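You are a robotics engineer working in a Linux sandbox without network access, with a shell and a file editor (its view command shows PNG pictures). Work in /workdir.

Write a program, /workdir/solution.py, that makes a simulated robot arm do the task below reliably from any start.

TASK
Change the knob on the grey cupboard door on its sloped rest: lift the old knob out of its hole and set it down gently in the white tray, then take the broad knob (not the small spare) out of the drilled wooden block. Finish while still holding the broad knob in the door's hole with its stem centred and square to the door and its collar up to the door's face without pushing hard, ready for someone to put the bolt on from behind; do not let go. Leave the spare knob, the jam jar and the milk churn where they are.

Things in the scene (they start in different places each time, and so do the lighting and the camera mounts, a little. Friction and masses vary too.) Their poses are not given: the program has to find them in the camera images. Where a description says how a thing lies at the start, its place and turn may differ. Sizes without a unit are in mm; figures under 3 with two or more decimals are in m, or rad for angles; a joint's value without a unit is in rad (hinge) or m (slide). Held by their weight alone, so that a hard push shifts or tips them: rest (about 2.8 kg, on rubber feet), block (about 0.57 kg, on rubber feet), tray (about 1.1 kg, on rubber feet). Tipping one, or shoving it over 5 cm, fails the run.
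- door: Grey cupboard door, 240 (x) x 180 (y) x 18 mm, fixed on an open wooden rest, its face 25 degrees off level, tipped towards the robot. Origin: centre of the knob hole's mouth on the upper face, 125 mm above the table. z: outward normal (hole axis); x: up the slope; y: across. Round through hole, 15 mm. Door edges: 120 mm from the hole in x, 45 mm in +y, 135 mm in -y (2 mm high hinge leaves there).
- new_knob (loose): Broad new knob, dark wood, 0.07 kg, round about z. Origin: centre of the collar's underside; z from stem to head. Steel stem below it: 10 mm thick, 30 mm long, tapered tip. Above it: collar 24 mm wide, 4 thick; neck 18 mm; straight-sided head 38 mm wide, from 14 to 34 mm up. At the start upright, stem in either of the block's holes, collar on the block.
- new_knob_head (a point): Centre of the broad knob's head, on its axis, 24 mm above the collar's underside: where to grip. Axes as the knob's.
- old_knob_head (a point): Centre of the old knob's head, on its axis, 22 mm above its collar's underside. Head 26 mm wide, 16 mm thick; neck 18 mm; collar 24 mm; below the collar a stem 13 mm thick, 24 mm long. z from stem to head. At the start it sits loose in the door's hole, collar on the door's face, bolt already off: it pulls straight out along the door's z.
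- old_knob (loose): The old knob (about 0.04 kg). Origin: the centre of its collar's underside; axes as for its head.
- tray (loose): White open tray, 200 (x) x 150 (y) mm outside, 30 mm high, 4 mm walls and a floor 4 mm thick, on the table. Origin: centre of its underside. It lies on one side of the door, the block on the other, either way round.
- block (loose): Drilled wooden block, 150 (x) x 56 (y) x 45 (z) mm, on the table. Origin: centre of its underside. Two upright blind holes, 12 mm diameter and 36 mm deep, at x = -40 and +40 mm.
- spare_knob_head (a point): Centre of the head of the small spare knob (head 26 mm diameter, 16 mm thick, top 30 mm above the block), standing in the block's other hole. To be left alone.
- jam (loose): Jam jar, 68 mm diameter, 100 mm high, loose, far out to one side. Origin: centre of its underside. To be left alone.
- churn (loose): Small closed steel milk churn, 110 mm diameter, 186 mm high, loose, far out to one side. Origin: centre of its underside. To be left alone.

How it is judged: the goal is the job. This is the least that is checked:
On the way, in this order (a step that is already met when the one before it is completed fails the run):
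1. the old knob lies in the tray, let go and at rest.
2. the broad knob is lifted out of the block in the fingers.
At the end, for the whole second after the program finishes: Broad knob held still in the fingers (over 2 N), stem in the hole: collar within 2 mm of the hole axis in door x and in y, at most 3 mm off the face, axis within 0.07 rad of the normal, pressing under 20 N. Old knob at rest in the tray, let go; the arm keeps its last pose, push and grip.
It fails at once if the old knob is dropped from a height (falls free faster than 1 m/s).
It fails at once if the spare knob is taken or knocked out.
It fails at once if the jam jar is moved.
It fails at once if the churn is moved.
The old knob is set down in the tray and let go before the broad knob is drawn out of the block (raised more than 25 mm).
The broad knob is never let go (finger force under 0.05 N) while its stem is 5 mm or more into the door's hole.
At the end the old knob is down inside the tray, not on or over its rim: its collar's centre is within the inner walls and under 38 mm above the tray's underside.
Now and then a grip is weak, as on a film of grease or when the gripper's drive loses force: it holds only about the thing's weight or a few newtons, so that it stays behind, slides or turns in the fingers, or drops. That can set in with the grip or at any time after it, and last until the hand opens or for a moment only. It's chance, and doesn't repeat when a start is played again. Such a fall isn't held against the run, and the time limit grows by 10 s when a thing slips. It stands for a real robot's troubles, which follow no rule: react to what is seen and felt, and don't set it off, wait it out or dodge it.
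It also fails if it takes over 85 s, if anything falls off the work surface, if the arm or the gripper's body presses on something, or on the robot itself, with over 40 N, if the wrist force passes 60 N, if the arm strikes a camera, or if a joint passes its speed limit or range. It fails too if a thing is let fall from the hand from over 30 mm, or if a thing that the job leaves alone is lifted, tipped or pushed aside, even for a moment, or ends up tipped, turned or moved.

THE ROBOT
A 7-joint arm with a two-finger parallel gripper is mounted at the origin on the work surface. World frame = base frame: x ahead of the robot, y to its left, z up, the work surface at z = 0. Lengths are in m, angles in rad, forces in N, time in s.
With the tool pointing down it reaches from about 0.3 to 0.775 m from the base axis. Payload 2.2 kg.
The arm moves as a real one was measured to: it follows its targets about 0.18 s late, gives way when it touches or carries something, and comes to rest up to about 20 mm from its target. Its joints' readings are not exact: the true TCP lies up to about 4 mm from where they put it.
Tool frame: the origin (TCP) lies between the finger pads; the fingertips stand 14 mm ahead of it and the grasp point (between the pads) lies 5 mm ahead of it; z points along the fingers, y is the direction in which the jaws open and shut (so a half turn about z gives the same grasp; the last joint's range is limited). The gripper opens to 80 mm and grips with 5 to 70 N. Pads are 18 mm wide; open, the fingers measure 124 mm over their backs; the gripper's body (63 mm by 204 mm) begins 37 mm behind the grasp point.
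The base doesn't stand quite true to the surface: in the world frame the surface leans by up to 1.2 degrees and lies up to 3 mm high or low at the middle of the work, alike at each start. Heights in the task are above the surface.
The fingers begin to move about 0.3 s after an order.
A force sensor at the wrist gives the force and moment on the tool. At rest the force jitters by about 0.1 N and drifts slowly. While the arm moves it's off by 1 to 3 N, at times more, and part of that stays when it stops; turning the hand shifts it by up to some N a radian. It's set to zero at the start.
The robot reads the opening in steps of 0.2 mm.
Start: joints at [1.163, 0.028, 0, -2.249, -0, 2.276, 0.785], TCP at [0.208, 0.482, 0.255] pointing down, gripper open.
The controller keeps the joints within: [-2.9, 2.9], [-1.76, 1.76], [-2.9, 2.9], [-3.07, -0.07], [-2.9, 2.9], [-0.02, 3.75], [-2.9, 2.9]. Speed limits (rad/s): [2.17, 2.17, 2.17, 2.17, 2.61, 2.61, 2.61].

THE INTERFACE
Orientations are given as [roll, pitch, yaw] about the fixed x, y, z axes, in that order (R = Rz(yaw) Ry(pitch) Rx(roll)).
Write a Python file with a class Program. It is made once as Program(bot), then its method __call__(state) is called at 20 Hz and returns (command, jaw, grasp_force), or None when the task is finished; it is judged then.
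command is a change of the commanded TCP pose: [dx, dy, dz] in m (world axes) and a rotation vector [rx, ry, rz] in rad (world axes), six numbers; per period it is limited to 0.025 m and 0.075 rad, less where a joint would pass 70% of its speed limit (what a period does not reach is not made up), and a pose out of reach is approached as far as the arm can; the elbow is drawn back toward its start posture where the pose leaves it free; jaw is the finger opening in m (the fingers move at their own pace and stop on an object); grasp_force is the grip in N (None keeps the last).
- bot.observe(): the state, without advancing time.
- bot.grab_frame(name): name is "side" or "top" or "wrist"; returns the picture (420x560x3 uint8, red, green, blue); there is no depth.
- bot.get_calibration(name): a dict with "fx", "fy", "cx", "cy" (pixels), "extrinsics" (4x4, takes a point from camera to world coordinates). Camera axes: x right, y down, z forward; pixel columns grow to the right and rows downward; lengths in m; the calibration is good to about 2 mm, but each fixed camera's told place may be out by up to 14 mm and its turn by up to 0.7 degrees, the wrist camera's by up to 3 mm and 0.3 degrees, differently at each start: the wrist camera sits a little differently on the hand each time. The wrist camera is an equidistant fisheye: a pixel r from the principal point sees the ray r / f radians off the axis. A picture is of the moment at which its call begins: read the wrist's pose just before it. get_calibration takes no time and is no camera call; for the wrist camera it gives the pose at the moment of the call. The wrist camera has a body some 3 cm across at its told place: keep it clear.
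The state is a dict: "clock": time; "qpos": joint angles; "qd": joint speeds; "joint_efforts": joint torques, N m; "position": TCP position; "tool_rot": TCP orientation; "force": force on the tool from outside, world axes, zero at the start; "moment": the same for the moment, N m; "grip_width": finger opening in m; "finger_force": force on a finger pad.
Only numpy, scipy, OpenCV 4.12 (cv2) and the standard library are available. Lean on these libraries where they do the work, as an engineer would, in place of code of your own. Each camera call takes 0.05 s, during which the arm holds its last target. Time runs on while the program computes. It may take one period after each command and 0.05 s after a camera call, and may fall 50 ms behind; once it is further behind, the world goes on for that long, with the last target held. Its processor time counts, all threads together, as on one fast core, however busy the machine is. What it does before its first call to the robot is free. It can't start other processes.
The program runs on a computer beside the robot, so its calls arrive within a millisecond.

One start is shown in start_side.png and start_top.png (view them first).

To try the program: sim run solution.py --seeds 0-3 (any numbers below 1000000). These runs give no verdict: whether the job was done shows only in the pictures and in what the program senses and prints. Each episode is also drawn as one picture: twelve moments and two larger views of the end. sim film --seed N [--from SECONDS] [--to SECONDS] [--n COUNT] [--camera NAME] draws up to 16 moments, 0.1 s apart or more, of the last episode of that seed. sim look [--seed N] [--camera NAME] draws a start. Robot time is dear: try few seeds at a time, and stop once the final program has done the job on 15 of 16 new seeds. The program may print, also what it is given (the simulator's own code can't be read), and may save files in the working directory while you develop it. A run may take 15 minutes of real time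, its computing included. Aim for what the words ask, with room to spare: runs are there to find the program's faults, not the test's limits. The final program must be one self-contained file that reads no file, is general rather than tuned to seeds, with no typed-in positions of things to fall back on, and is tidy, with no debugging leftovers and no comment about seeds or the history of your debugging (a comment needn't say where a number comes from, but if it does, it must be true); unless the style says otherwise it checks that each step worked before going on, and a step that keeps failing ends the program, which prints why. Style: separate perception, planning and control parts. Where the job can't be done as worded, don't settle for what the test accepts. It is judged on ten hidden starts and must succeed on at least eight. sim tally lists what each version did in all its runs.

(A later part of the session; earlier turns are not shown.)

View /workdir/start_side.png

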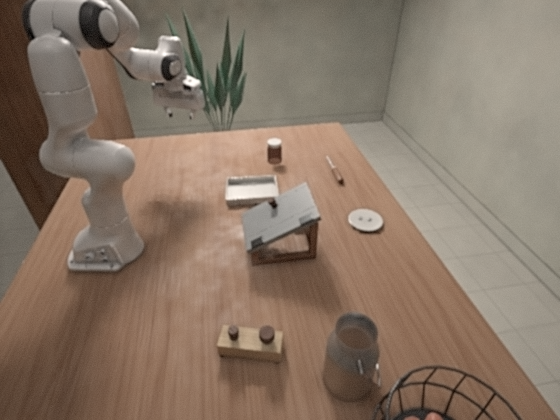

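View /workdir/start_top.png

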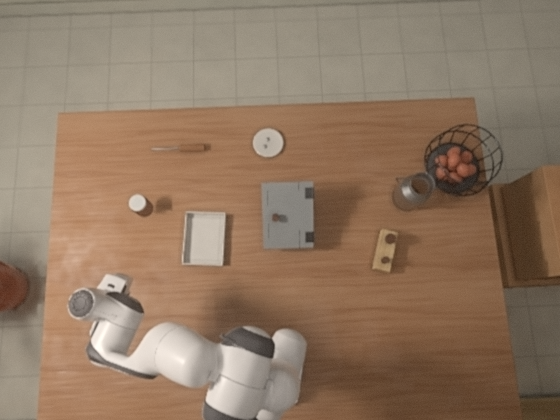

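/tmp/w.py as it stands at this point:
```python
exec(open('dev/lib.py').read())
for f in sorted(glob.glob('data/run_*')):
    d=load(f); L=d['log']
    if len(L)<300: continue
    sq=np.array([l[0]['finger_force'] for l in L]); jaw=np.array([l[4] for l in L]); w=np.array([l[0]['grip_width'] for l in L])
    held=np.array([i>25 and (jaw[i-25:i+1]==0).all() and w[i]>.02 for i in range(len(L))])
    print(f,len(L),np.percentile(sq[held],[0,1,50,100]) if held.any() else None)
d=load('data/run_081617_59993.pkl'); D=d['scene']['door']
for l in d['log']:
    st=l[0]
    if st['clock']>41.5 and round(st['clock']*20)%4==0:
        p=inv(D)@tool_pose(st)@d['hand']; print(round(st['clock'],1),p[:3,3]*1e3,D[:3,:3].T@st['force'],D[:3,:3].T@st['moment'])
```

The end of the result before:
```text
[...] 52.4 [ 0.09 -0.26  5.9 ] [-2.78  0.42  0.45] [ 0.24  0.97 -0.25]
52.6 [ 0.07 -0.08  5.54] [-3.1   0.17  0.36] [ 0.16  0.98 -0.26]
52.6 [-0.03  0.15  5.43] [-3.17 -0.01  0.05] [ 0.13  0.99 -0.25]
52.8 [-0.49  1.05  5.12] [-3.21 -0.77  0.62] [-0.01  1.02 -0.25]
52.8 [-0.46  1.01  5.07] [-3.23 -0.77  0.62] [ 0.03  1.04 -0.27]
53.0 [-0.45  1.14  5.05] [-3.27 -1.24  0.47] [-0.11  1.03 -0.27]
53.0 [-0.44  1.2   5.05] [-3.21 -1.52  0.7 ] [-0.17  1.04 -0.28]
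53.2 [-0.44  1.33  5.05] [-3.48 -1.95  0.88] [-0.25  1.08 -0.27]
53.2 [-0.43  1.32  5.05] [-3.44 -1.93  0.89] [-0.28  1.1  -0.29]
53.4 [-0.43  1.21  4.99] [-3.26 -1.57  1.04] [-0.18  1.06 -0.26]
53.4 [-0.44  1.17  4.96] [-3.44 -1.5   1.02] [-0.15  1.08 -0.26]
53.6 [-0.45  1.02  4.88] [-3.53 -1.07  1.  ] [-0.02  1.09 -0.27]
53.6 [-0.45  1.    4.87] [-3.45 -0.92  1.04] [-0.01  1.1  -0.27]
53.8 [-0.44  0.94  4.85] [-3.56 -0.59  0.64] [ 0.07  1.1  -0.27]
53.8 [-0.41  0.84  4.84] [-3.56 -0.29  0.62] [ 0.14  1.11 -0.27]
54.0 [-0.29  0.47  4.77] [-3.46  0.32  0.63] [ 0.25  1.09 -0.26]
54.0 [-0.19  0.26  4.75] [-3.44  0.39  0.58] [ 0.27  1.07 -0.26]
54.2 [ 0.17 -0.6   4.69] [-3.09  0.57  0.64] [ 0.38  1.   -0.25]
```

```bash
cd /workdir && cat > /tmp/w.py <<'E'
exec(open('dev/lib.py').read())
d=load('data/run_081617_59993.pkl'); D=d['scene']['door']; print(D, d['hand'], d['mount'])
print([round(p[1]['clock'],1) for p in d['pics']])
p=d['pics'][0]; print((inv(tool_pose(p[1]))@p[2]['extrinsics'])[:3,3]*1e3,d['mount'][:3,3]*1e3)
hole=circle_edge(.0075,0,40); ims=[]
ts=[p[1]['clock'] for p in d['pics'] if p[1]['clock']>41][:2]
for t in [3.5]+ts+[48.2]:
    v=view(d,t); f=refit_door(v,D); print(t,f.support,(inv(D)@f.pose)[:3,3]*1e3,difference(f.pose,D)[3:]*1e3)
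    ims.append(draw(v,[(f.pose,hole),(f.pose,[DOOR])]+([(v.tool@d['hand'],knob_outlines(BROAD,True))] if t>40 else []),2,gain=1.2))
cv2.imwrite('ma.png',np.vstack([np.hstack(ims[:2]),np.hstack(ims[2:])]))
E
python3 /tmp/w.py
```

View /workdir/ma.png

```text
[[ 0.85  0.35 -0.39  0.46]
 [-0.31  0.94  0.16 -0.07]
 [ 0.43 -0.01  0.9   0.12]
 [ 0.    0.    0.    1.  ]] [[ 0.96  0.   -0.27  0.01]
 [ 0.   -1.   -0.01  0.  ]
 [-0.27  0.01 -0.96  0.03]
 [ 0.    0.    0.    1.  ]] [[ 0.   -0.93 -0.37  0.08]
 [ 1.    0.   -0.   -0.  ]
 [ 0.   -0.37  0.93 -0.08]
 [ 0.    0.    0.    1.  ]]
[0.0, 0.1, 3.3, 4.7, 6.3, 7.5, 8.3, 8.9, 9.9, 12.5, 17.1, 17.4, 17.7, 21.6, 23.1, 24.7, 25.2, 26.0, 26.5, 29.0, 30.6, 31.1, 31.9, 32.4, 34.9, 36.5, 37.6, 38.4, 38.9, 40.1, 42.4, 43.3, 45.8, 48.2]
[ 82.69  -2.15 -77.94] [ 84.26  -2.4  -79.05]
3.5 0.9863013698630136 [ 1.99 -5.05 -1.29] [-1.44 -0.09  1.52]
42.425 0.8873239436619719 [ 1.97 -0.59 -0.16] [-0.13 -0.68  1.35]
43.325 0.8857142857142857 [ 0.85 -0.08  0.06] [ 0.59 -0.41  0.75]
48.2 0.8347826086956521 [-0.13  0.02  0.03] [ 0.44 -0.61  0.6 ]
```

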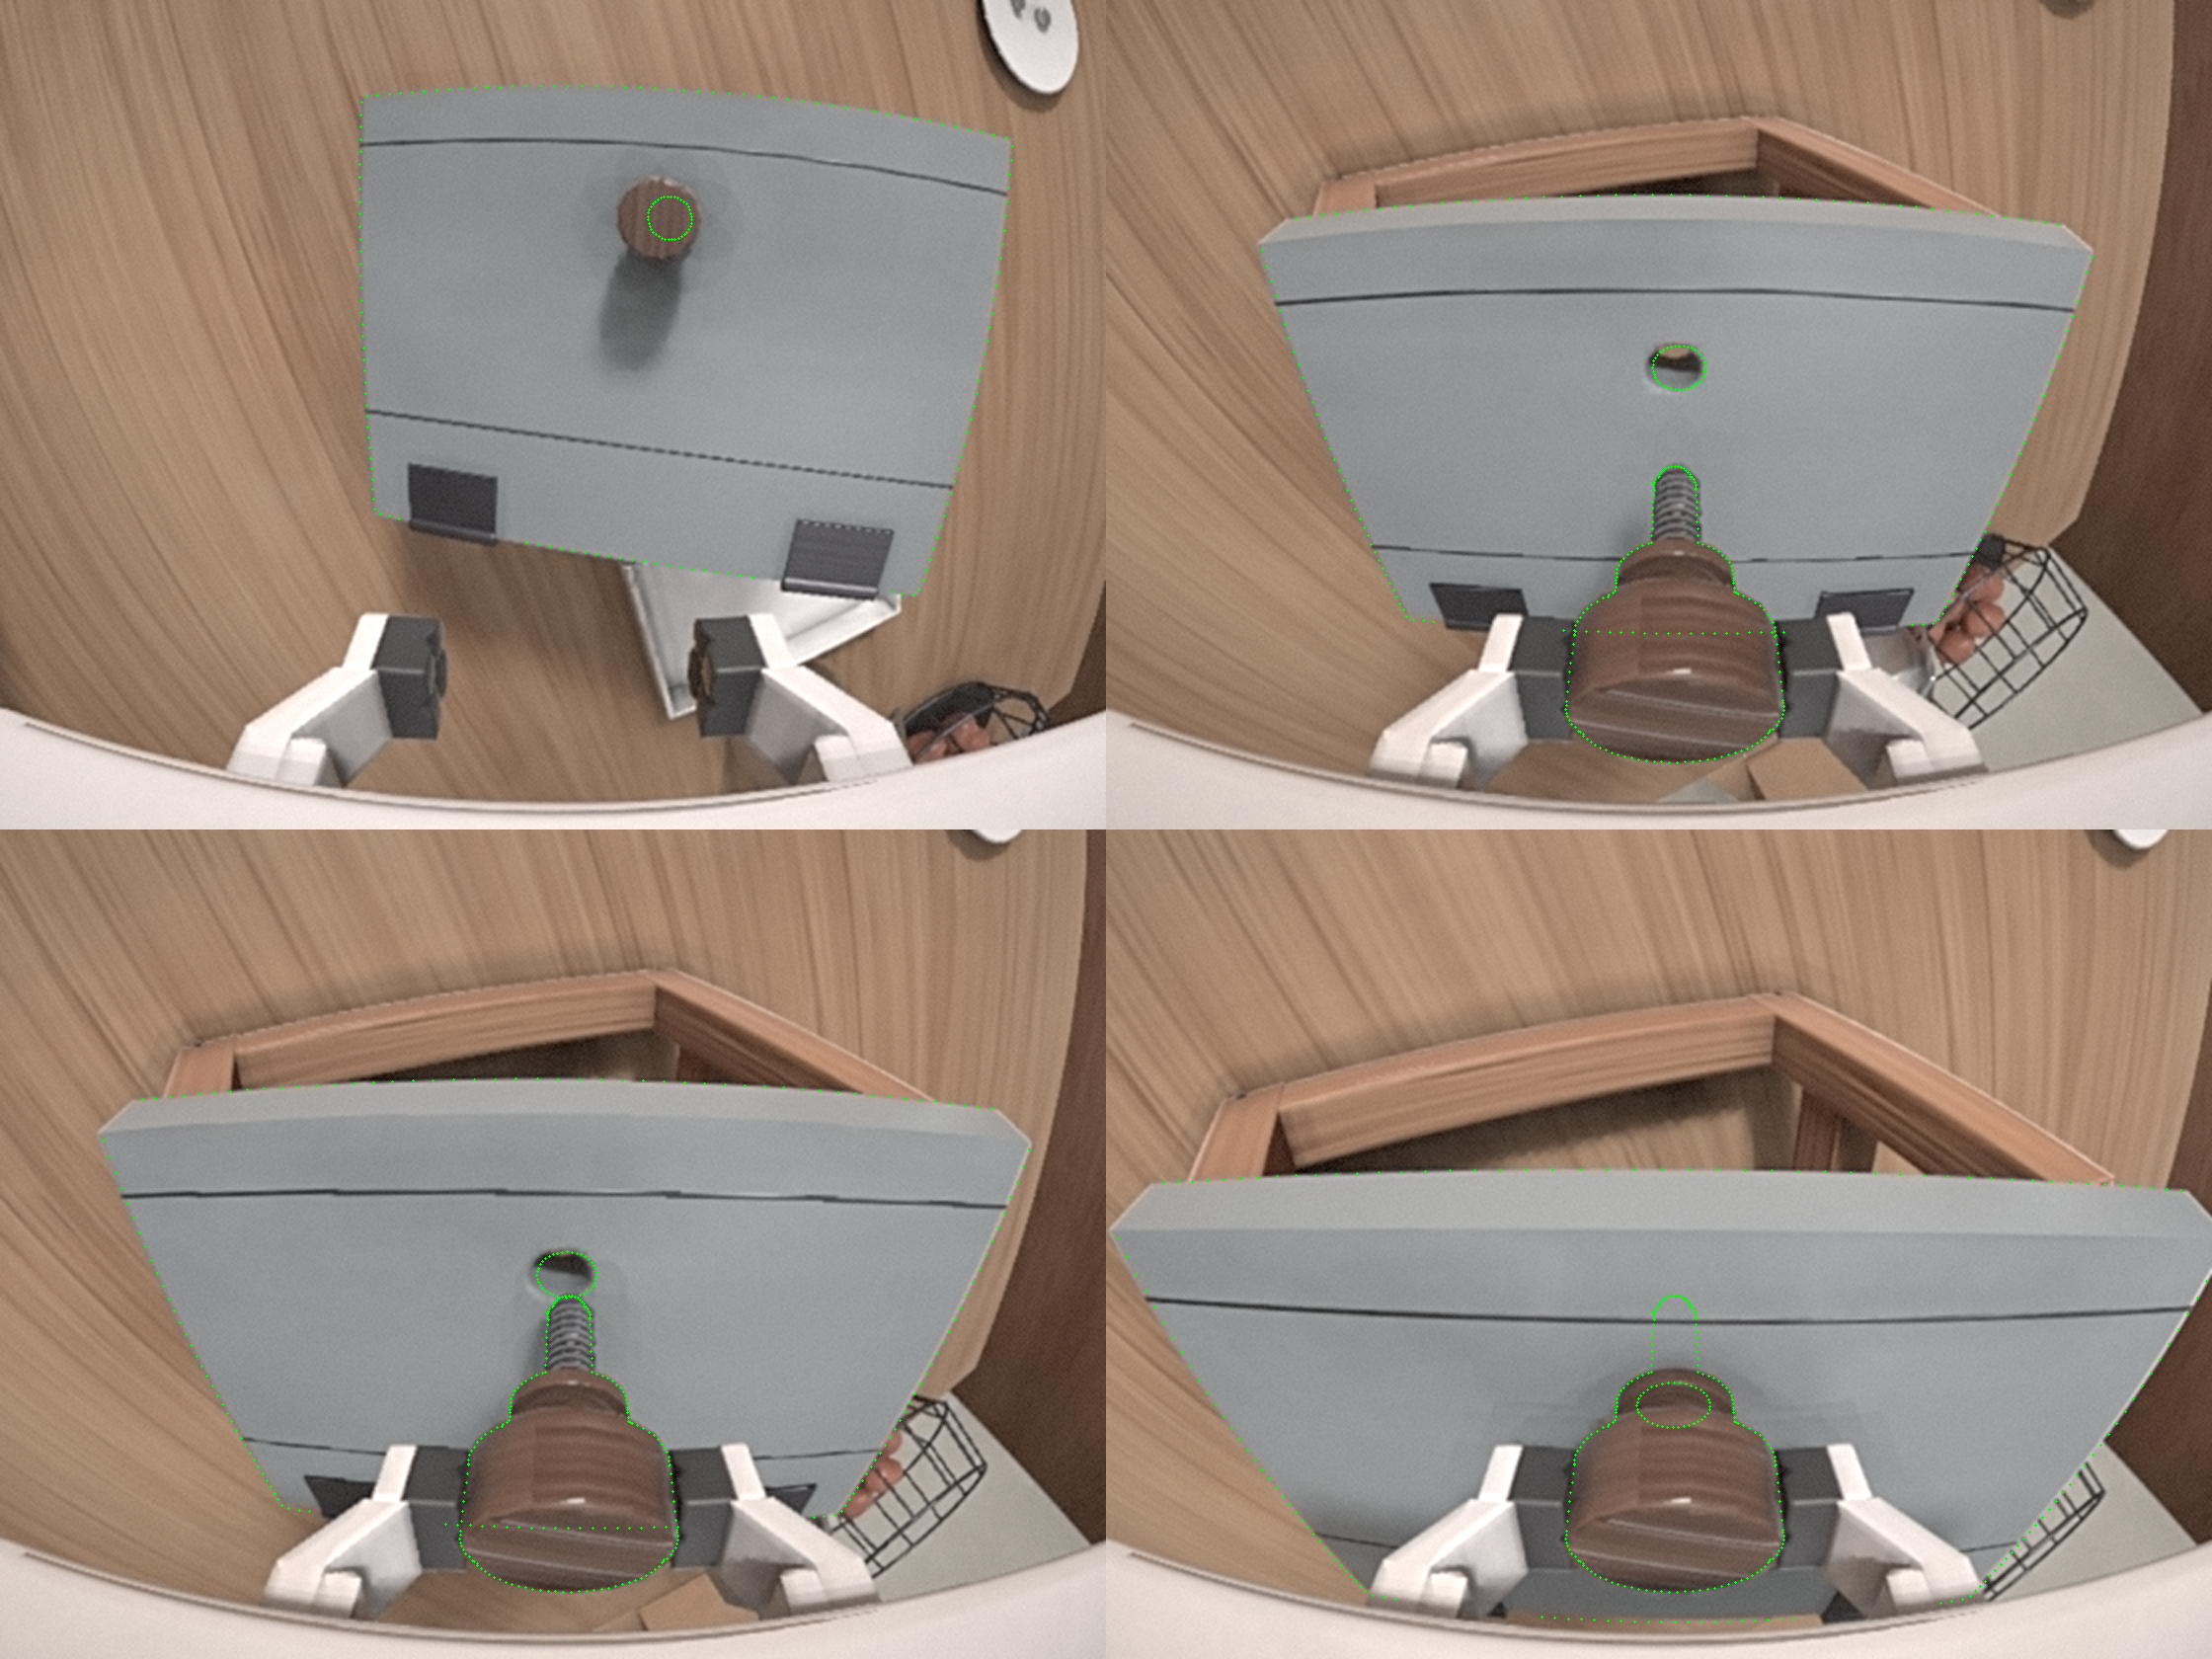

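```bash
cd /workdir && cat > /tmp/w.py <<'E'
exec(open('dev/lib.py').read())
ims=[]
for f in sorted(glob.glob('data/run_*')):
    d=load(f); L=d['log']
    if len(L)<600 or '081808' in f or 'mount' not in d: continue
    D=d['scene']['door']; 
    ts=[(p[1]['clock'],(inv(D)@tool_pose(p[1])@d['hand'])[:3,3]) for p in d['pics'] if p[0]=='wrist' and p[1]['clock']>22]
    ts=[t for t,p in ts if norm(p[:2])<.012 and .035<p[2]<.08]; print(f,ts)
    col=[]
    for t in ts[-2:]:
        v=view(d,t); P=refit_door(v,D).pose
        g=np.linspace(-.014,.014,280); pts=np.dstack(np.meshgrid(g,-g,[0.])).reshape(280,280,3)
        im=cv2.remap(v.rgb,v.project(apply(P,pts)).astype(np.float32),None,cv2.INTER_CUBIC)
        im=np.clip((im[...,::-1]-20)*1.5,0,255).astype(np.uint8).copy()
        for a in np.arange(24)*np.pi/12: cv2.circle(im,(int(139.5+75*np.cos(a)+.5),int(139.5+75*np.sin(a)+.5)),1,(0,255,0),-1)
        cv2.putText(im,f[9:-4],(3,14),0,.5,(0,0,255)); col.append(im)
    ims.append(np.vstack(col))
while len(ims)%6: ims.append(0*ims[0])
cv2.imwrite('ma.png',np.vstack([np.hstack(ims[i:i+6]) for i in range(0,len(ims),6)]))
E
python3 /tmp/w.py
```

View /workdir/ma.png

```text
Traceback (most recent call last):
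  File "/tmp/w.py", line 7, in <module>
    ts=[(p[1]['clock'],(inv(D)@tool_pose(p[1])@d['hand'])[:3,3]) for p in d['pics'] if p[0]=='wrist' and p[1]['clock']>22]
                                               ~^^^^^^^^
KeyError: 'hand'
```

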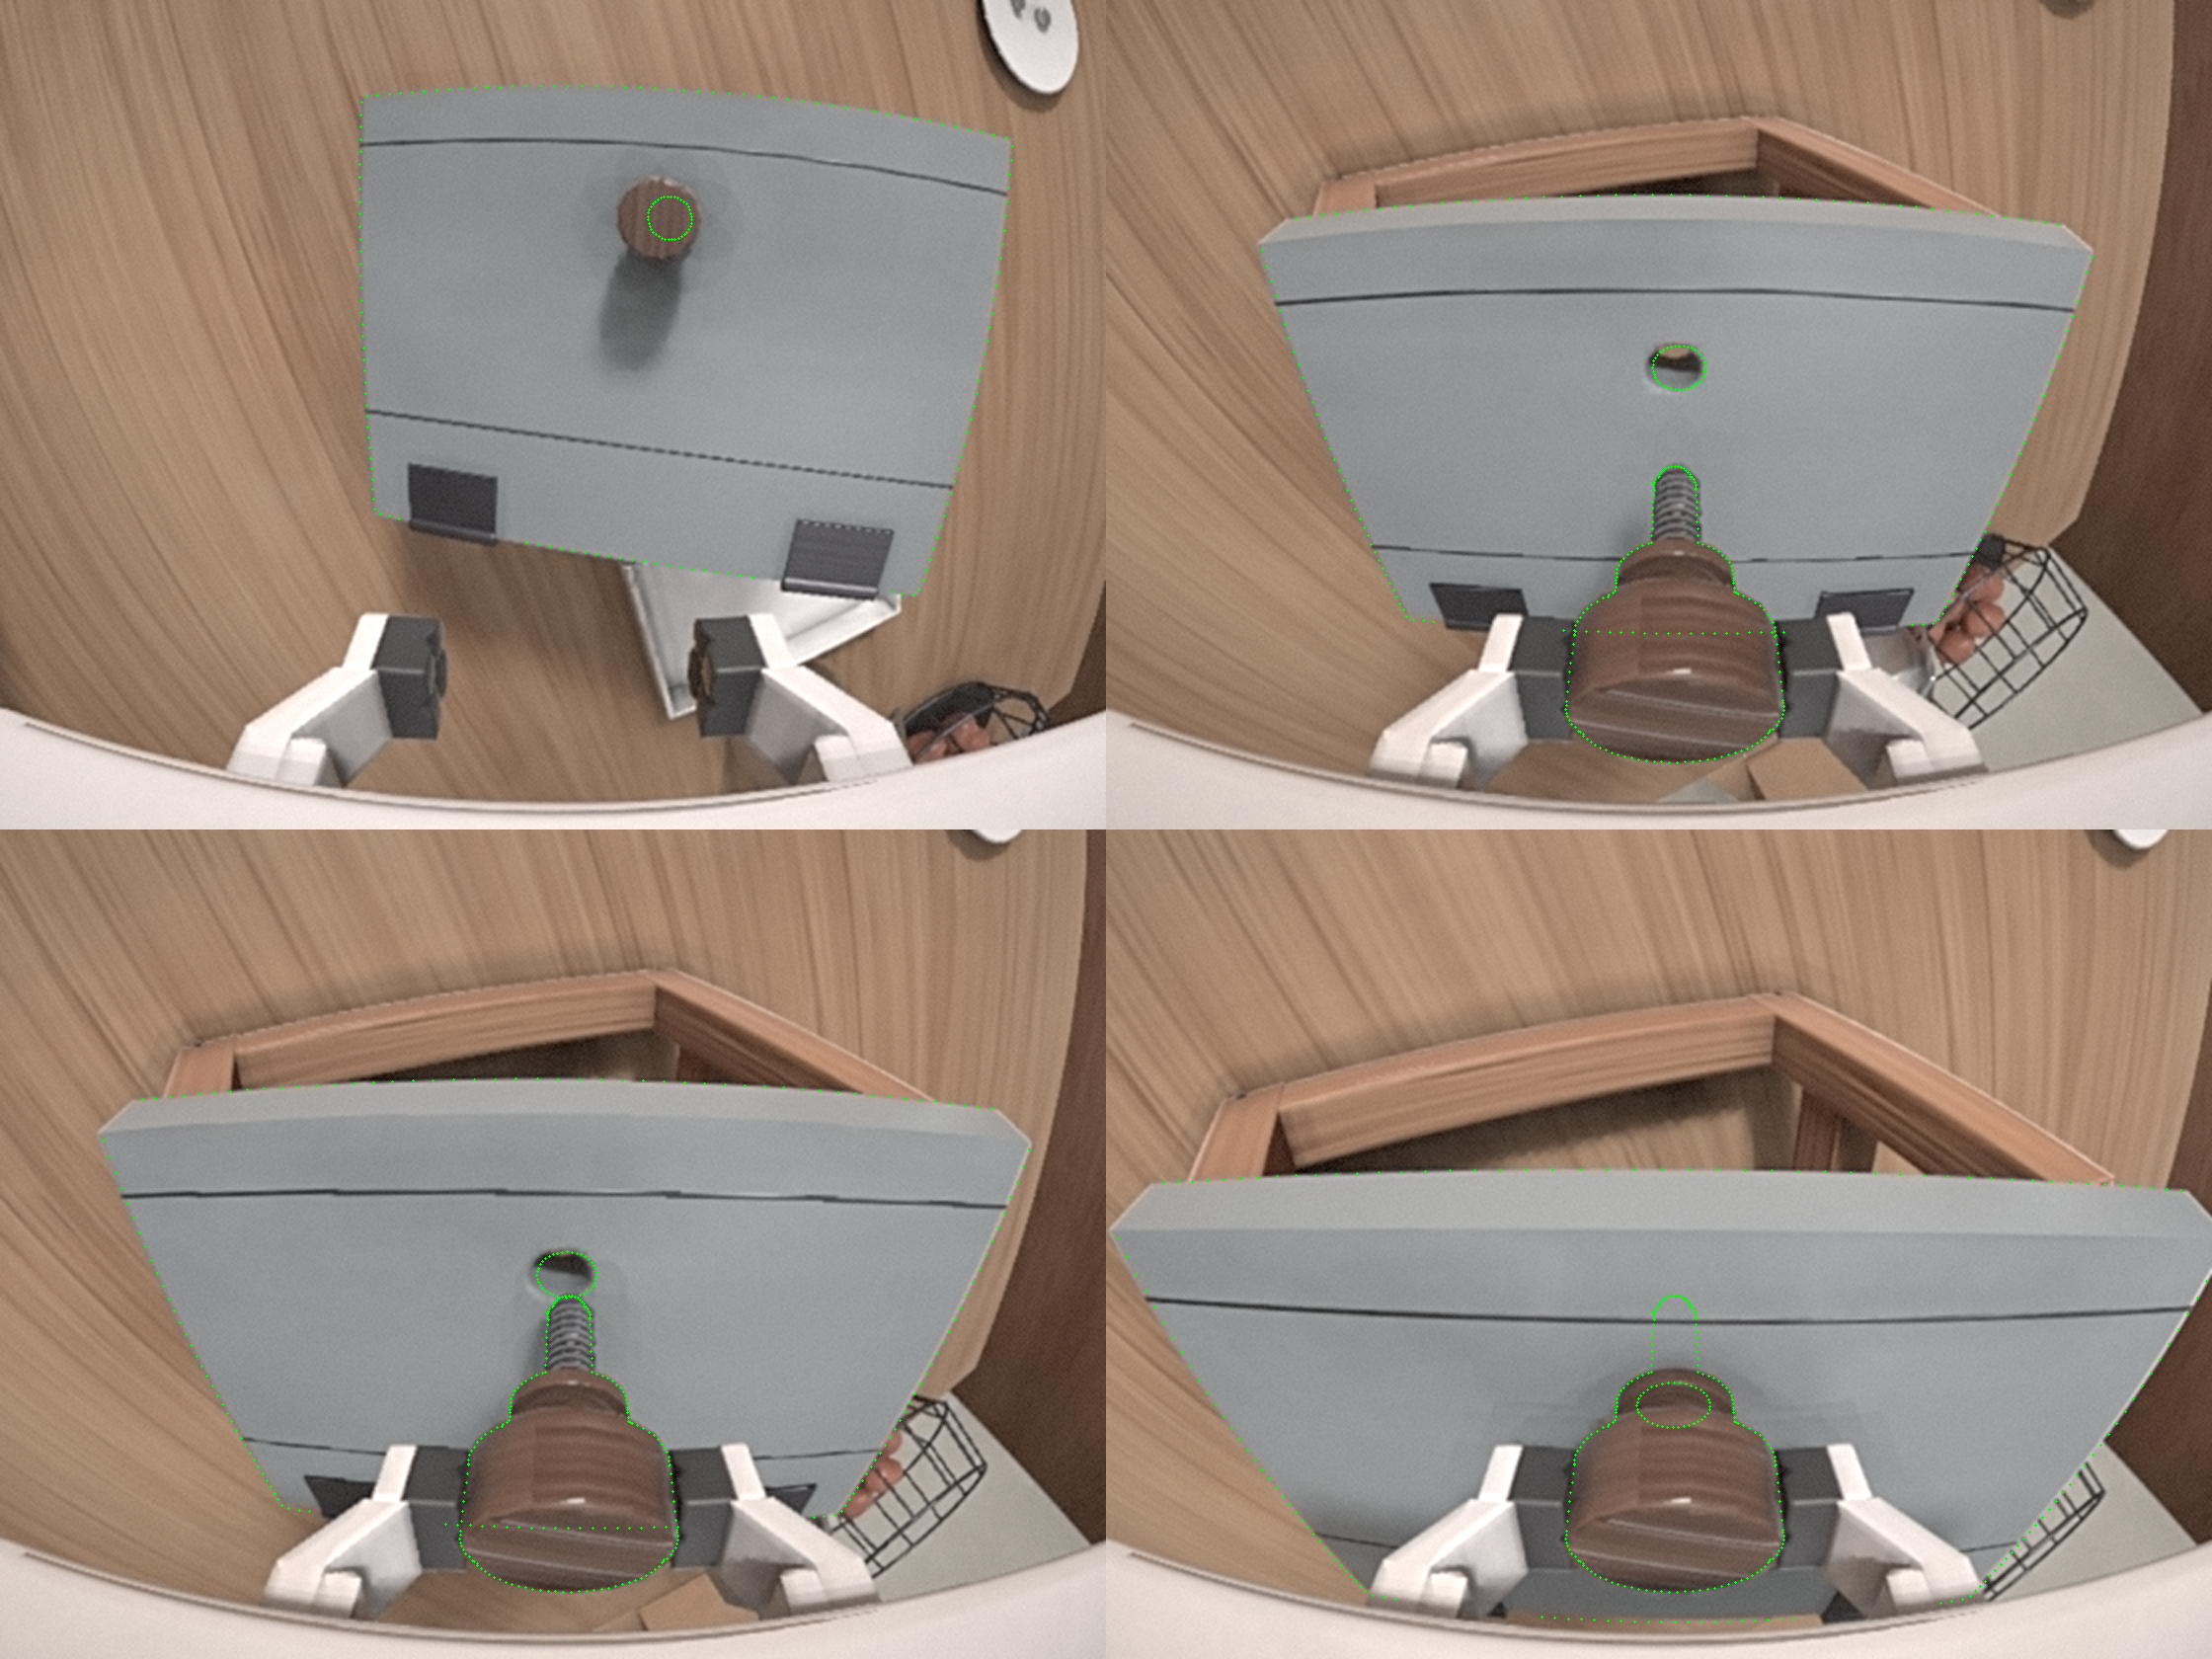

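```bash
cd /workdir && sed -i "s/'mount' not in d/'hand' not in d/" /tmp/w.py && python3 /tmp/w.py
```

View /workdir/ma.png

```text
data/run_080953_47059.pkl [28.125, 29.175]
data/run_080953_4889.pkl [28.5083, 29.4583]
data/run_080953_8427.pkl [27.6167, 28.5667]
data/run_081146_63642.pkl [28.975, 29.875]
data/run_081146_63649.pkl [27.8917, 28.7917]
data/run_081229_35991.pkl [29.3167, 30.2667]
data/run_081229_94107.pkl [28.1, 28.95]
data/run_081230_25971.pkl [32.0917, 32.9917]
data/run_081230_90199.pkl [29.125, 30.075]
data/run_081617_19670.pkl [29.6667, 30.6167]
data/run_081617_59993.pkl [42.425, 43.325]
```

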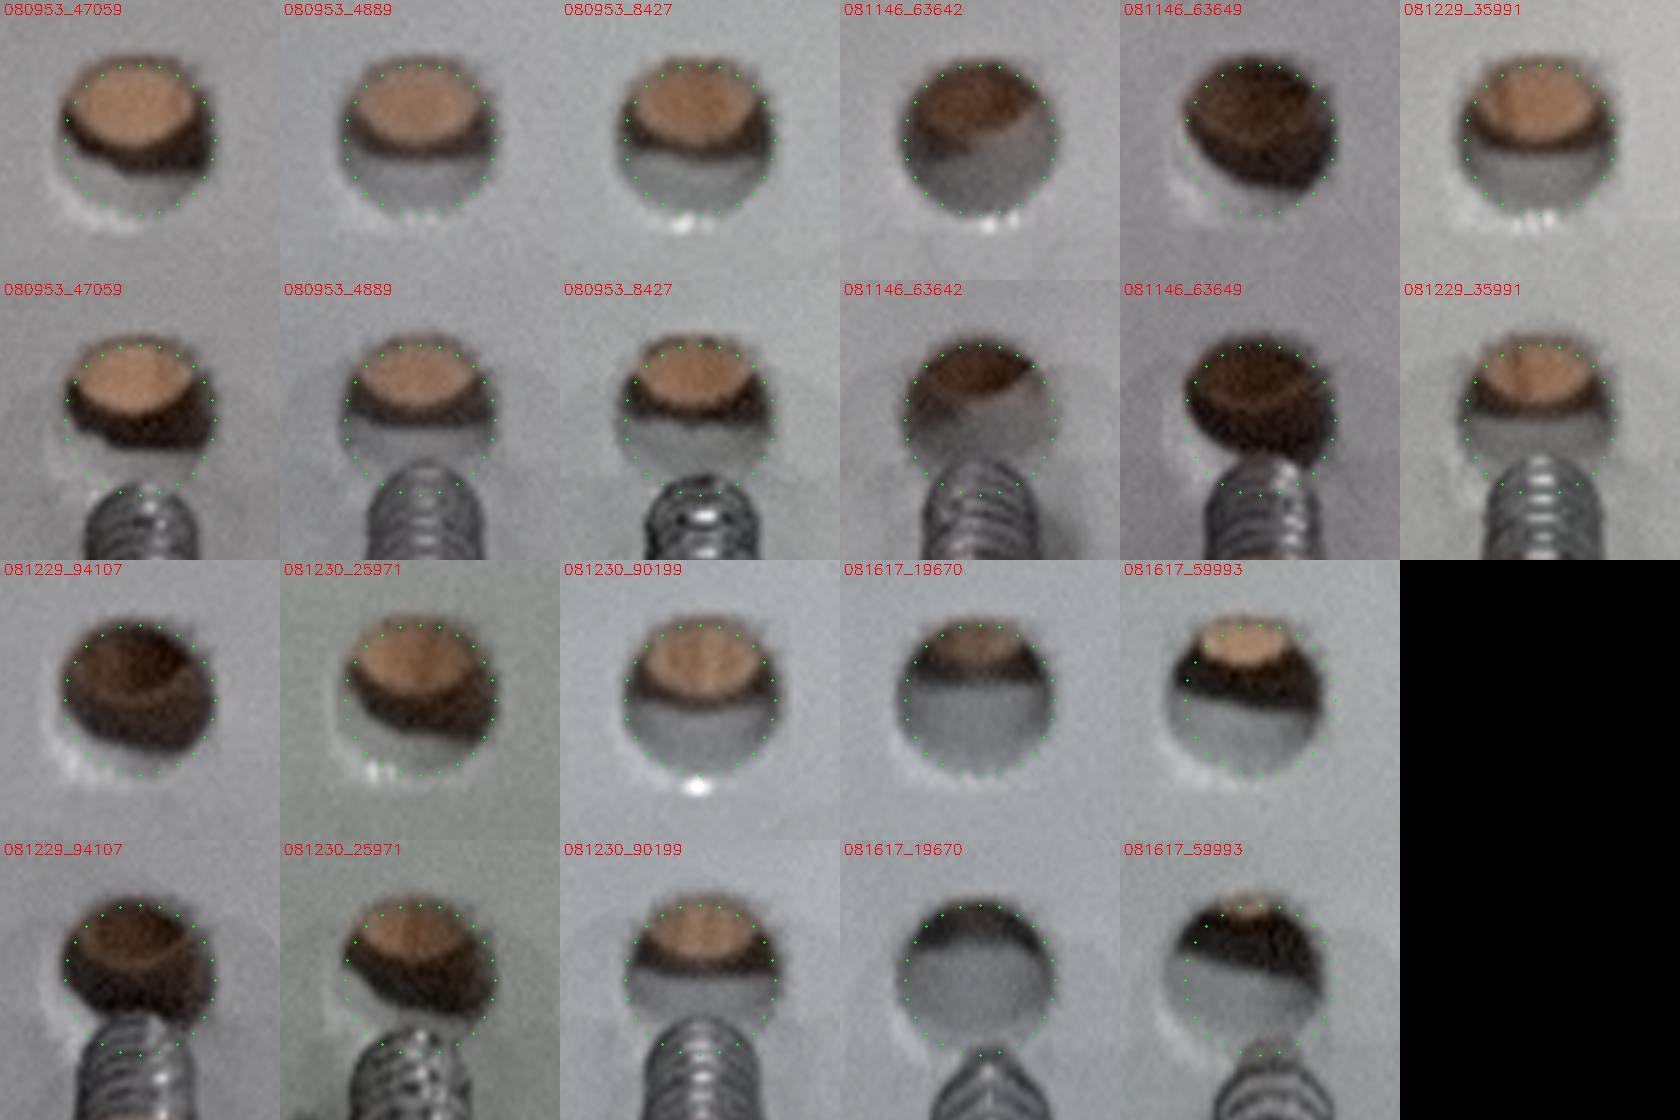

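```bash
cd /workdir && cat > /tmp/w.py <<'E'
exec(open('dev/lib.py').read())
def hole_ol(r,n=72): 
    E=circle_edge(r,-0.0004,n); return Outline(lambda eye:E,[0.6*LIGHTNESS,-WARMTH],1.0)
for f in sorted(glob.glob('data/run_*')):
    d=load(f); L=d['log']
    if len(L)<600 or '081808' in f or 'hand' not in d: continue
    D=d['scene']['door']; H=d['hand']
    W=[p for p in d['pics'] if p[0]=='wrist' and p[1]['clock']>22]
    ts=[(p[1]['clock'],(inv(D)@tool_pose(p[1])@H)[:3,3]) for p in W]
    ts=[t for t,p in ts if norm(p[:2])<.012 and .035<p[2]<.08]; te=W[-1][1]['clock']
    P=np.array([(inv(D)@tool_pose(l[0])@H@along_z(-.012))[:3,3] for l in L if l[0]['clock']>te+1.5] or [[0,0,0]])*1e3
    print(f[9:],'haptic',(P.max(0)+P.min(0))[:2]/2,'play',np.ptp(P,axis=0)[:2])
    for name,ols,sp in (('old',[DOOR_CLOSE_UP],(0.001,0.002,0.004)),('free',[DOOR_CLOSE_UP],(0.008,0.012,0.01)),('hole',[DOOR_CLOSE_UP,hole_ol(.0079)],(0.008,0.012,0.01))):
        p=D; out=[]
        for t in ts[-2:]:
            p=fit_outlines(view(d,t),p,ols,(.002,)*3+sp,(8,4,2)).pose; out.append((inv(D)@p)[:3,3]*1e3)
        r=Rotation.from_matrix((inv(D)@p)[:3,:3]).as_rotvec()*1e3
        q=fit_outlines(view(d,te),p,[DOOR_CLOSE_UP],(.002,)*3+(.0005,.0005,.002),(8,4,2)).pose
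        q2=fit_outlines(view(d,te),p,[DOOR_CLOSE_UP],(.002,)*3+sp,(8,4,2)).pose
        print('   ',name,*out,'rot',r,'seated',(inv(D)@q)[:3,3]*1e3,(inv(D)@q2)[:3,3]*1e3)
E
python3 /tmp/w.py
```

```text
080953_47059.pkl haptic [-0.38  1.76] play [5.29 5.85]
    old [ 0.81 -0.28 -0.17] [ 0.7   0.62 -0.25] rot [-0.36  0.32 -2.  ] seated [0.34 1.28 0.47] [0.36 1.28 0.47]
    free [ 1.03 -0.27 -0.35] [ 1.36  0.61 -0.27] rot [-0.6   7.01 -3.04] seated [1.24 1.29 0.47] [1.4  1.28 0.54]
    hole [ 0.35 -0.12 -0.55] [ 0.49  0.82 -0.66] rot [-7.87 -1.19 -1.5 ] seated [0.09 1.3  0.32] [0.57 1.28 0.5 ]
080953_4889.pkl haptic [-0.93  1.19] play [5.49 5.89]
    old [ 0.84  0.12 -0.24] [ 0.22  0.36 -0.02] rot [ 0.73 -0.13 -1.13] seated [-0.68  0.63  0.5 ] [-0.66  0.63  0.49]
    free [ 0.46  0.11 -0.14] [-0.07  0.32  0.11] rot [ 7.28 -2.81 -0.58] seated [-0.98  0.59  0.48] [-0.92  0.58  0.48]
    hole [ 0.59  0.27 -0.25] [-0.08  0.41 -0.01] rot [ 5.18 -3.02 -0.51] seated [-1.03  0.6   0.48] [-0.92  0.59  0.48]
080953_8427.pkl haptic [-0.78  0.84] play [5.55 5.91]
    old [ 1.23  0.23 -0.36] [ 0.59  0.25 -0.06] rot [ 0.24 -0.53 -1.98] seated [-0.53  0.5   0.3 ] [-0.51  0.5   0.3 ]
    free [ 0.56  0.21 -0.29] [-0.12  0.25 -0.03] rot [ 1.3  -7.57 -0.92] seated [-1.47  0.5   0.32] [-0.95  0.5   0.31]
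    hole [ 0.78  0.35 -0.35] [-0.02  0.28 -0.07] rot [ 0.24 -6.66 -1.18] seated [-1.35  0.5   0.31] [-0.84  0.5   0.31]
081146_63642.pkl haptic [-0.51 -0.02] play [5.59 5.53]
    old [-0.1  -1.35 -0.58] [-0.15 -0.77 -0.49] rot [ 0.19 -0.14  0.73] seated [-0.39 -0.1  -0.32] [-0.39 -0.1  -0.32]
    free [-0.29 -1.35 -0.58] [-0.43 -0.78 -0.46] rot [ 2.39 -2.72  1.21] seated [-0.72 -0.09 -0.27] [ 0.13 -0.03  0.02]
    hole [-0.13 -1.37 -0.56] [-0.13 -0.81 -0.42] rot [3.31 0.26 0.63] seated [ 0.01 -0.01  0.02] [ 0.41 -0.04  0.01]
081146_63649.pkl haptic [-0.95 -0.14] play [5.56 5.59]
    old [ 0.33 -1.14 -0.11] [ 0.13 -0.46  0.05] rot [-0.05 -0.31  0.24] seated [-0.04 -0.   -0.  ] [-0.04  0.   -0.  ]
    free [ 0.05 -1.13 -0.12] [-0.31 -0.46  0.02] rot [-0.89 -5.    0.93] seated [-0.66 -0.    0.  ] [-0.31  0.   -0.01]
    hole [ 0.04 -1.04 -0.4 ] [-0.24 -0.4  -0.1 ] rot [-2.97 -4.67  0.86] seated [-0.61  0.   -0.02] [-0.25  0.   -0.01]
081229_35991.pkl haptic [0. 0.] play [0. 0.]
    old [ 0.11 -1.11 -0.96] [-0.14 -0.65 -0.73] rot [ 0.24 -0.13  0.13] seated [-0.01 -0.   -0.01] [ 0. -0. -0.]
    free [ 0.01 -1.12 -0.93] [-0.27 -0.65 -0.65] rot [ 2.54 -1.51  0.3 ] seated [-0.2  -0.01  0.02] [ 0.1  -0.01  0.05]
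    hole [-0.2  -1.01 -1.  ] [-0.51 -0.59 -0.76] rot [ 0.   -3.73  0.87] seated [-0.5  -0.01  0.  ] [-0.1  -0.01  0.05]
081229_94107.pkl haptic [0. 0.] play [0. 0.]
    old [-0.05 -0.91 -0.54] [-0.04 -0.5  -0.46] rot [-0.1   0.25 -1.5 ] seated [ 0.05 -0.   -0.02] [ 0.07 -0.   -0.  ]
    free [ 0.05 -0.91 -0.62] [ 0.57 -0.5  -0.49] rot [-0.72  6.22 -2.53] seated [ 0.87 -0.01 -0.05] [ 0.78 -0.01  0.04]
    hole [-0.47 -0.89 -0.67] [-0.44 -0.49 -0.5 ] rot [-0.8  -3.7  -0.91] seated [-0.48 -0.   -0.02] [-0.37  0.01  0.12]
081230_25971.pkl haptic [0. 0.] play [0. 0.]
    old [-1.7  -2.1  -0.75] [-0.92 -1.13 -0.51] rot [-0.05 -0.31  1.71] seated [-0.05  0.   -0.01] [-0.12 -0.   -0.01]
    free [-1.55 -2.1  -0.83] [-1.57 -1.14 -0.54] rot [-0.67 -6.46  3.16] seated [-0.98 -0.02 -0.04] [-1.42 -0.02  0.02]
    hole [-1.84 -2.   -1.04] [-1.34 -1.13 -0.71] rot [-2.68 -4.9   2.71] seated [-0.78 -0.02 -0.07] [-1.06 -0.02  0.04]
081230_90199.pkl haptic [0. 0.] play [0. 0.]
    old [-0.27 -2.32 -1.53] [-1.1  -1.52 -1.39] rot [0.34 0.34 1.64] seated [-0.02 -0.02 -0.06] [-0.09 -0.02 -0.06]
    free [-0.06 -2.33 -1.51] [-0.59 -1.53 -1.34] rot [2.47 5.41 0.71] seated [ 0.66 -0.03 -0.06] [-0.4  -0.04 -0.08]
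    hole [-0.03 -2.21 -1.59] [-0.67 -1.46 -1.44] rot [0.83 4.55 0.81] seated [ 0.58 -0.02 -0.02] [-0.53 -0.03 -0.05]
081617_19670.pkl haptic [-0.3  -0.57] play [5.38 5.8 ]
    old [2.06 0.21 0.46] [1.09 0.53 0.45] rot [ 1.73 -0.6   1.51] seated [-0.2   0.11  0.15] [-0.37  0.14  0.18]
    free [1.62 0.26 0.73] [0.36 0.71 0.9 ] rot [11.65 -6.54  4.51] seated [-1.06  0.73  1.05] [-0.58  0.92  1.32]
    hole [1.6  0.3  0.68] [0.63 0.71 0.94] rot [12.04 -4.81  3.62] seated [-0.73  0.73  1.04] [-0.51  0.92  1.33]
081617_59993.pkl haptic [-0.26  0.36] play [1.43 1.8 ]
    old [ 1.97 -0.59 -0.16] [ 0.8  -0.09  0.05] rot [ 1.59 -0.73  0.69] seated [-0.21  0.04  0.04] [-0.26  0.07  0.07]
    free [ 1.01 -0.55  0.06] [-0.27  0.05  0.37] rot [11.4  -8.54  4.08] seated [-1.92  0.34  0.39] [-0.92  0.39  0.42]
    hole [ 0.43 -0.53  0.04] [-0.84  0.04  0.44] rot [ 12.17 -12.52   5.49] seated [-2.71  0.35  0.41] [-1.46  0.39  0.43]
```

```bash
cd /workdir && cat > /tmp/w.py <<'E'
exec(open('dev/lib.py').read())
def hole_ol(r,n,cut): 
    E=circle_edge(r,-0.0004,n); return Outline(lambda eye:E[E[:,2,:2]@unit(eye[:2])>cut],[0.6*LIGHTNESS,-WARMTH],1.0)
V={'old':([DOOR_CLOSE_UP],(0.001,0.002,0.004))}
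for r,n,cut in ((.0079,72,-2),(.0079,120,-.4),(.0079,240,-.4),(.0077,160,-.2)): V[(r,n,cut)]=([DOOR_CLOSE_UP,hole_ol(r,n,cut)],(0.001,0.012,0.008))
print(list(V))
for f in sorted(glob.glob('data/run_*')):
    d=load(f); L=d['log']
    if len(L)<600 or '081808' in f or 'hand' not in d: continue
    D=d['scene']['door']; H=d['hand']
    W=[p for p in d['pics'] if p[0]=='wrist' and p[1]['clock']>22]
    ts=[(p[1]['clock'],(inv(D)@tool_pose(p[1])@H)[:3,3]) for p in W]
    ts=[t for t,p in ts if norm(p[:2])<.012 and .035<p[2]<.08]; te=W[-1][1]['clock']
    P=np.array([(inv(D)@tool_pose(l[0])@H@along_z(-.012))[:3,3] for l in L if l[0]['clock']>te+1.5] or [[0,0,0]])*1e3
    res=[]
    for name,(ols,sp) in V.items():
        p=D
        for t in ts[-2:]:
            fit=fit_outlines(view(d,t),p,ols,(.002,)*3+sp,(8,4,2)); p=fit.pose
        q=fit_outlines(view(d,te),p,[DOOR_CLOSE_UP],(.002,)*3+(.001,.001,.003),(8,4,2)).pose
        res.append(np.r_[(inv(D)@q)[:2,3]*1e3,fit.support])
    print(f[9:21],'haptic',(P.max(0)+P.min(0))[:2]/2,*res)
E
python3 /tmp/w.py
```

```text
['old', (0.0079, 72, -2), (0.0079, 120, -0.4), (0.0079, 240, -0.4), (0.0077, 160, -0.2)]
080953_47059 haptic [-0.38  1.76] [0.34 1.28 0.92] [0.14 1.28 0.81] [0.18 1.28 0.91] [0.13 1.28 0.87] [0.12 1.27 0.85]
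080953_4889. haptic [-0.93  1.19] [-0.67  0.63  0.95] [-1.09  0.63  0.86] [-1.01  0.63  0.97] [-0.92  0.64  0.97] [-0.88  0.63  0.94]
080953_8427. haptic [-0.78  0.84] [-0.52  0.5   0.94] [-1.33  0.5   0.87] [-1.35  0.5   0.95] [-1.35  0.5   0.98] [-1.26  0.5   0.92]
081146_63642 haptic [-0.51 -0.02] [-0.39 -0.1   0.93] [-0.36 -0.1   0.86] [-0.34 -0.09  0.96] [-0.33 -0.09  0.97] [-0.08 -0.    0.96]
081146_63649 haptic [-0.95 -0.14] [-0.04  0.    0.98] [-0.58 -0.    0.83] [-0.53 -0.    0.92] [-0.54 -0.    0.9 ] [-0.4  -0.    0.94]
081229_35991 haptic [0. 0.] [-0.01 -0.    0.96] [-0.5  -0.01  0.88] [-0.44 -0.01  0.96] [-0.39 -0.01  0.98] [-0.39 -0.01  0.95]
081229_94107 haptic [0. 0.] [ 0.05 -0.    0.97] [-0.51  0.01  0.86] [-0.45  0.    0.96] [-0.47  0.01  0.95] [-0.52  0.01  0.99]
081230_25971 haptic [0. 0.] [-0.08 -0.    0.95] [-0.65 -0.    0.9 ] [-0.62 -0.01  0.96] [-0.62 -0.    0.97] [-0.64 -0.    0.94]
081230_90199 haptic [0. 0.] [-0.04 -0.02  0.94] [ 0.51 -0.03  0.88] [ 0.45 -0.03  0.97] [ 0.44 -0.03  0.98] [ 0.45 -0.03  0.97]
081617_19670 haptic [-0.3  -0.57] [-0.25  0.13  0.86] [-0.93  0.16  0.86] [-0.92  0.17  0.91] [-0.92  0.17  0.93] [-0.91  0.16  0.92]
081617_59993 haptic [-0.26  0.36] [-0.22  0.06  0.89] [-2.47  0.18  0.85] [-2.48  0.18  0.89] [-2.48  0.18  0.89] [-2.49  0.17  0.89]
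```

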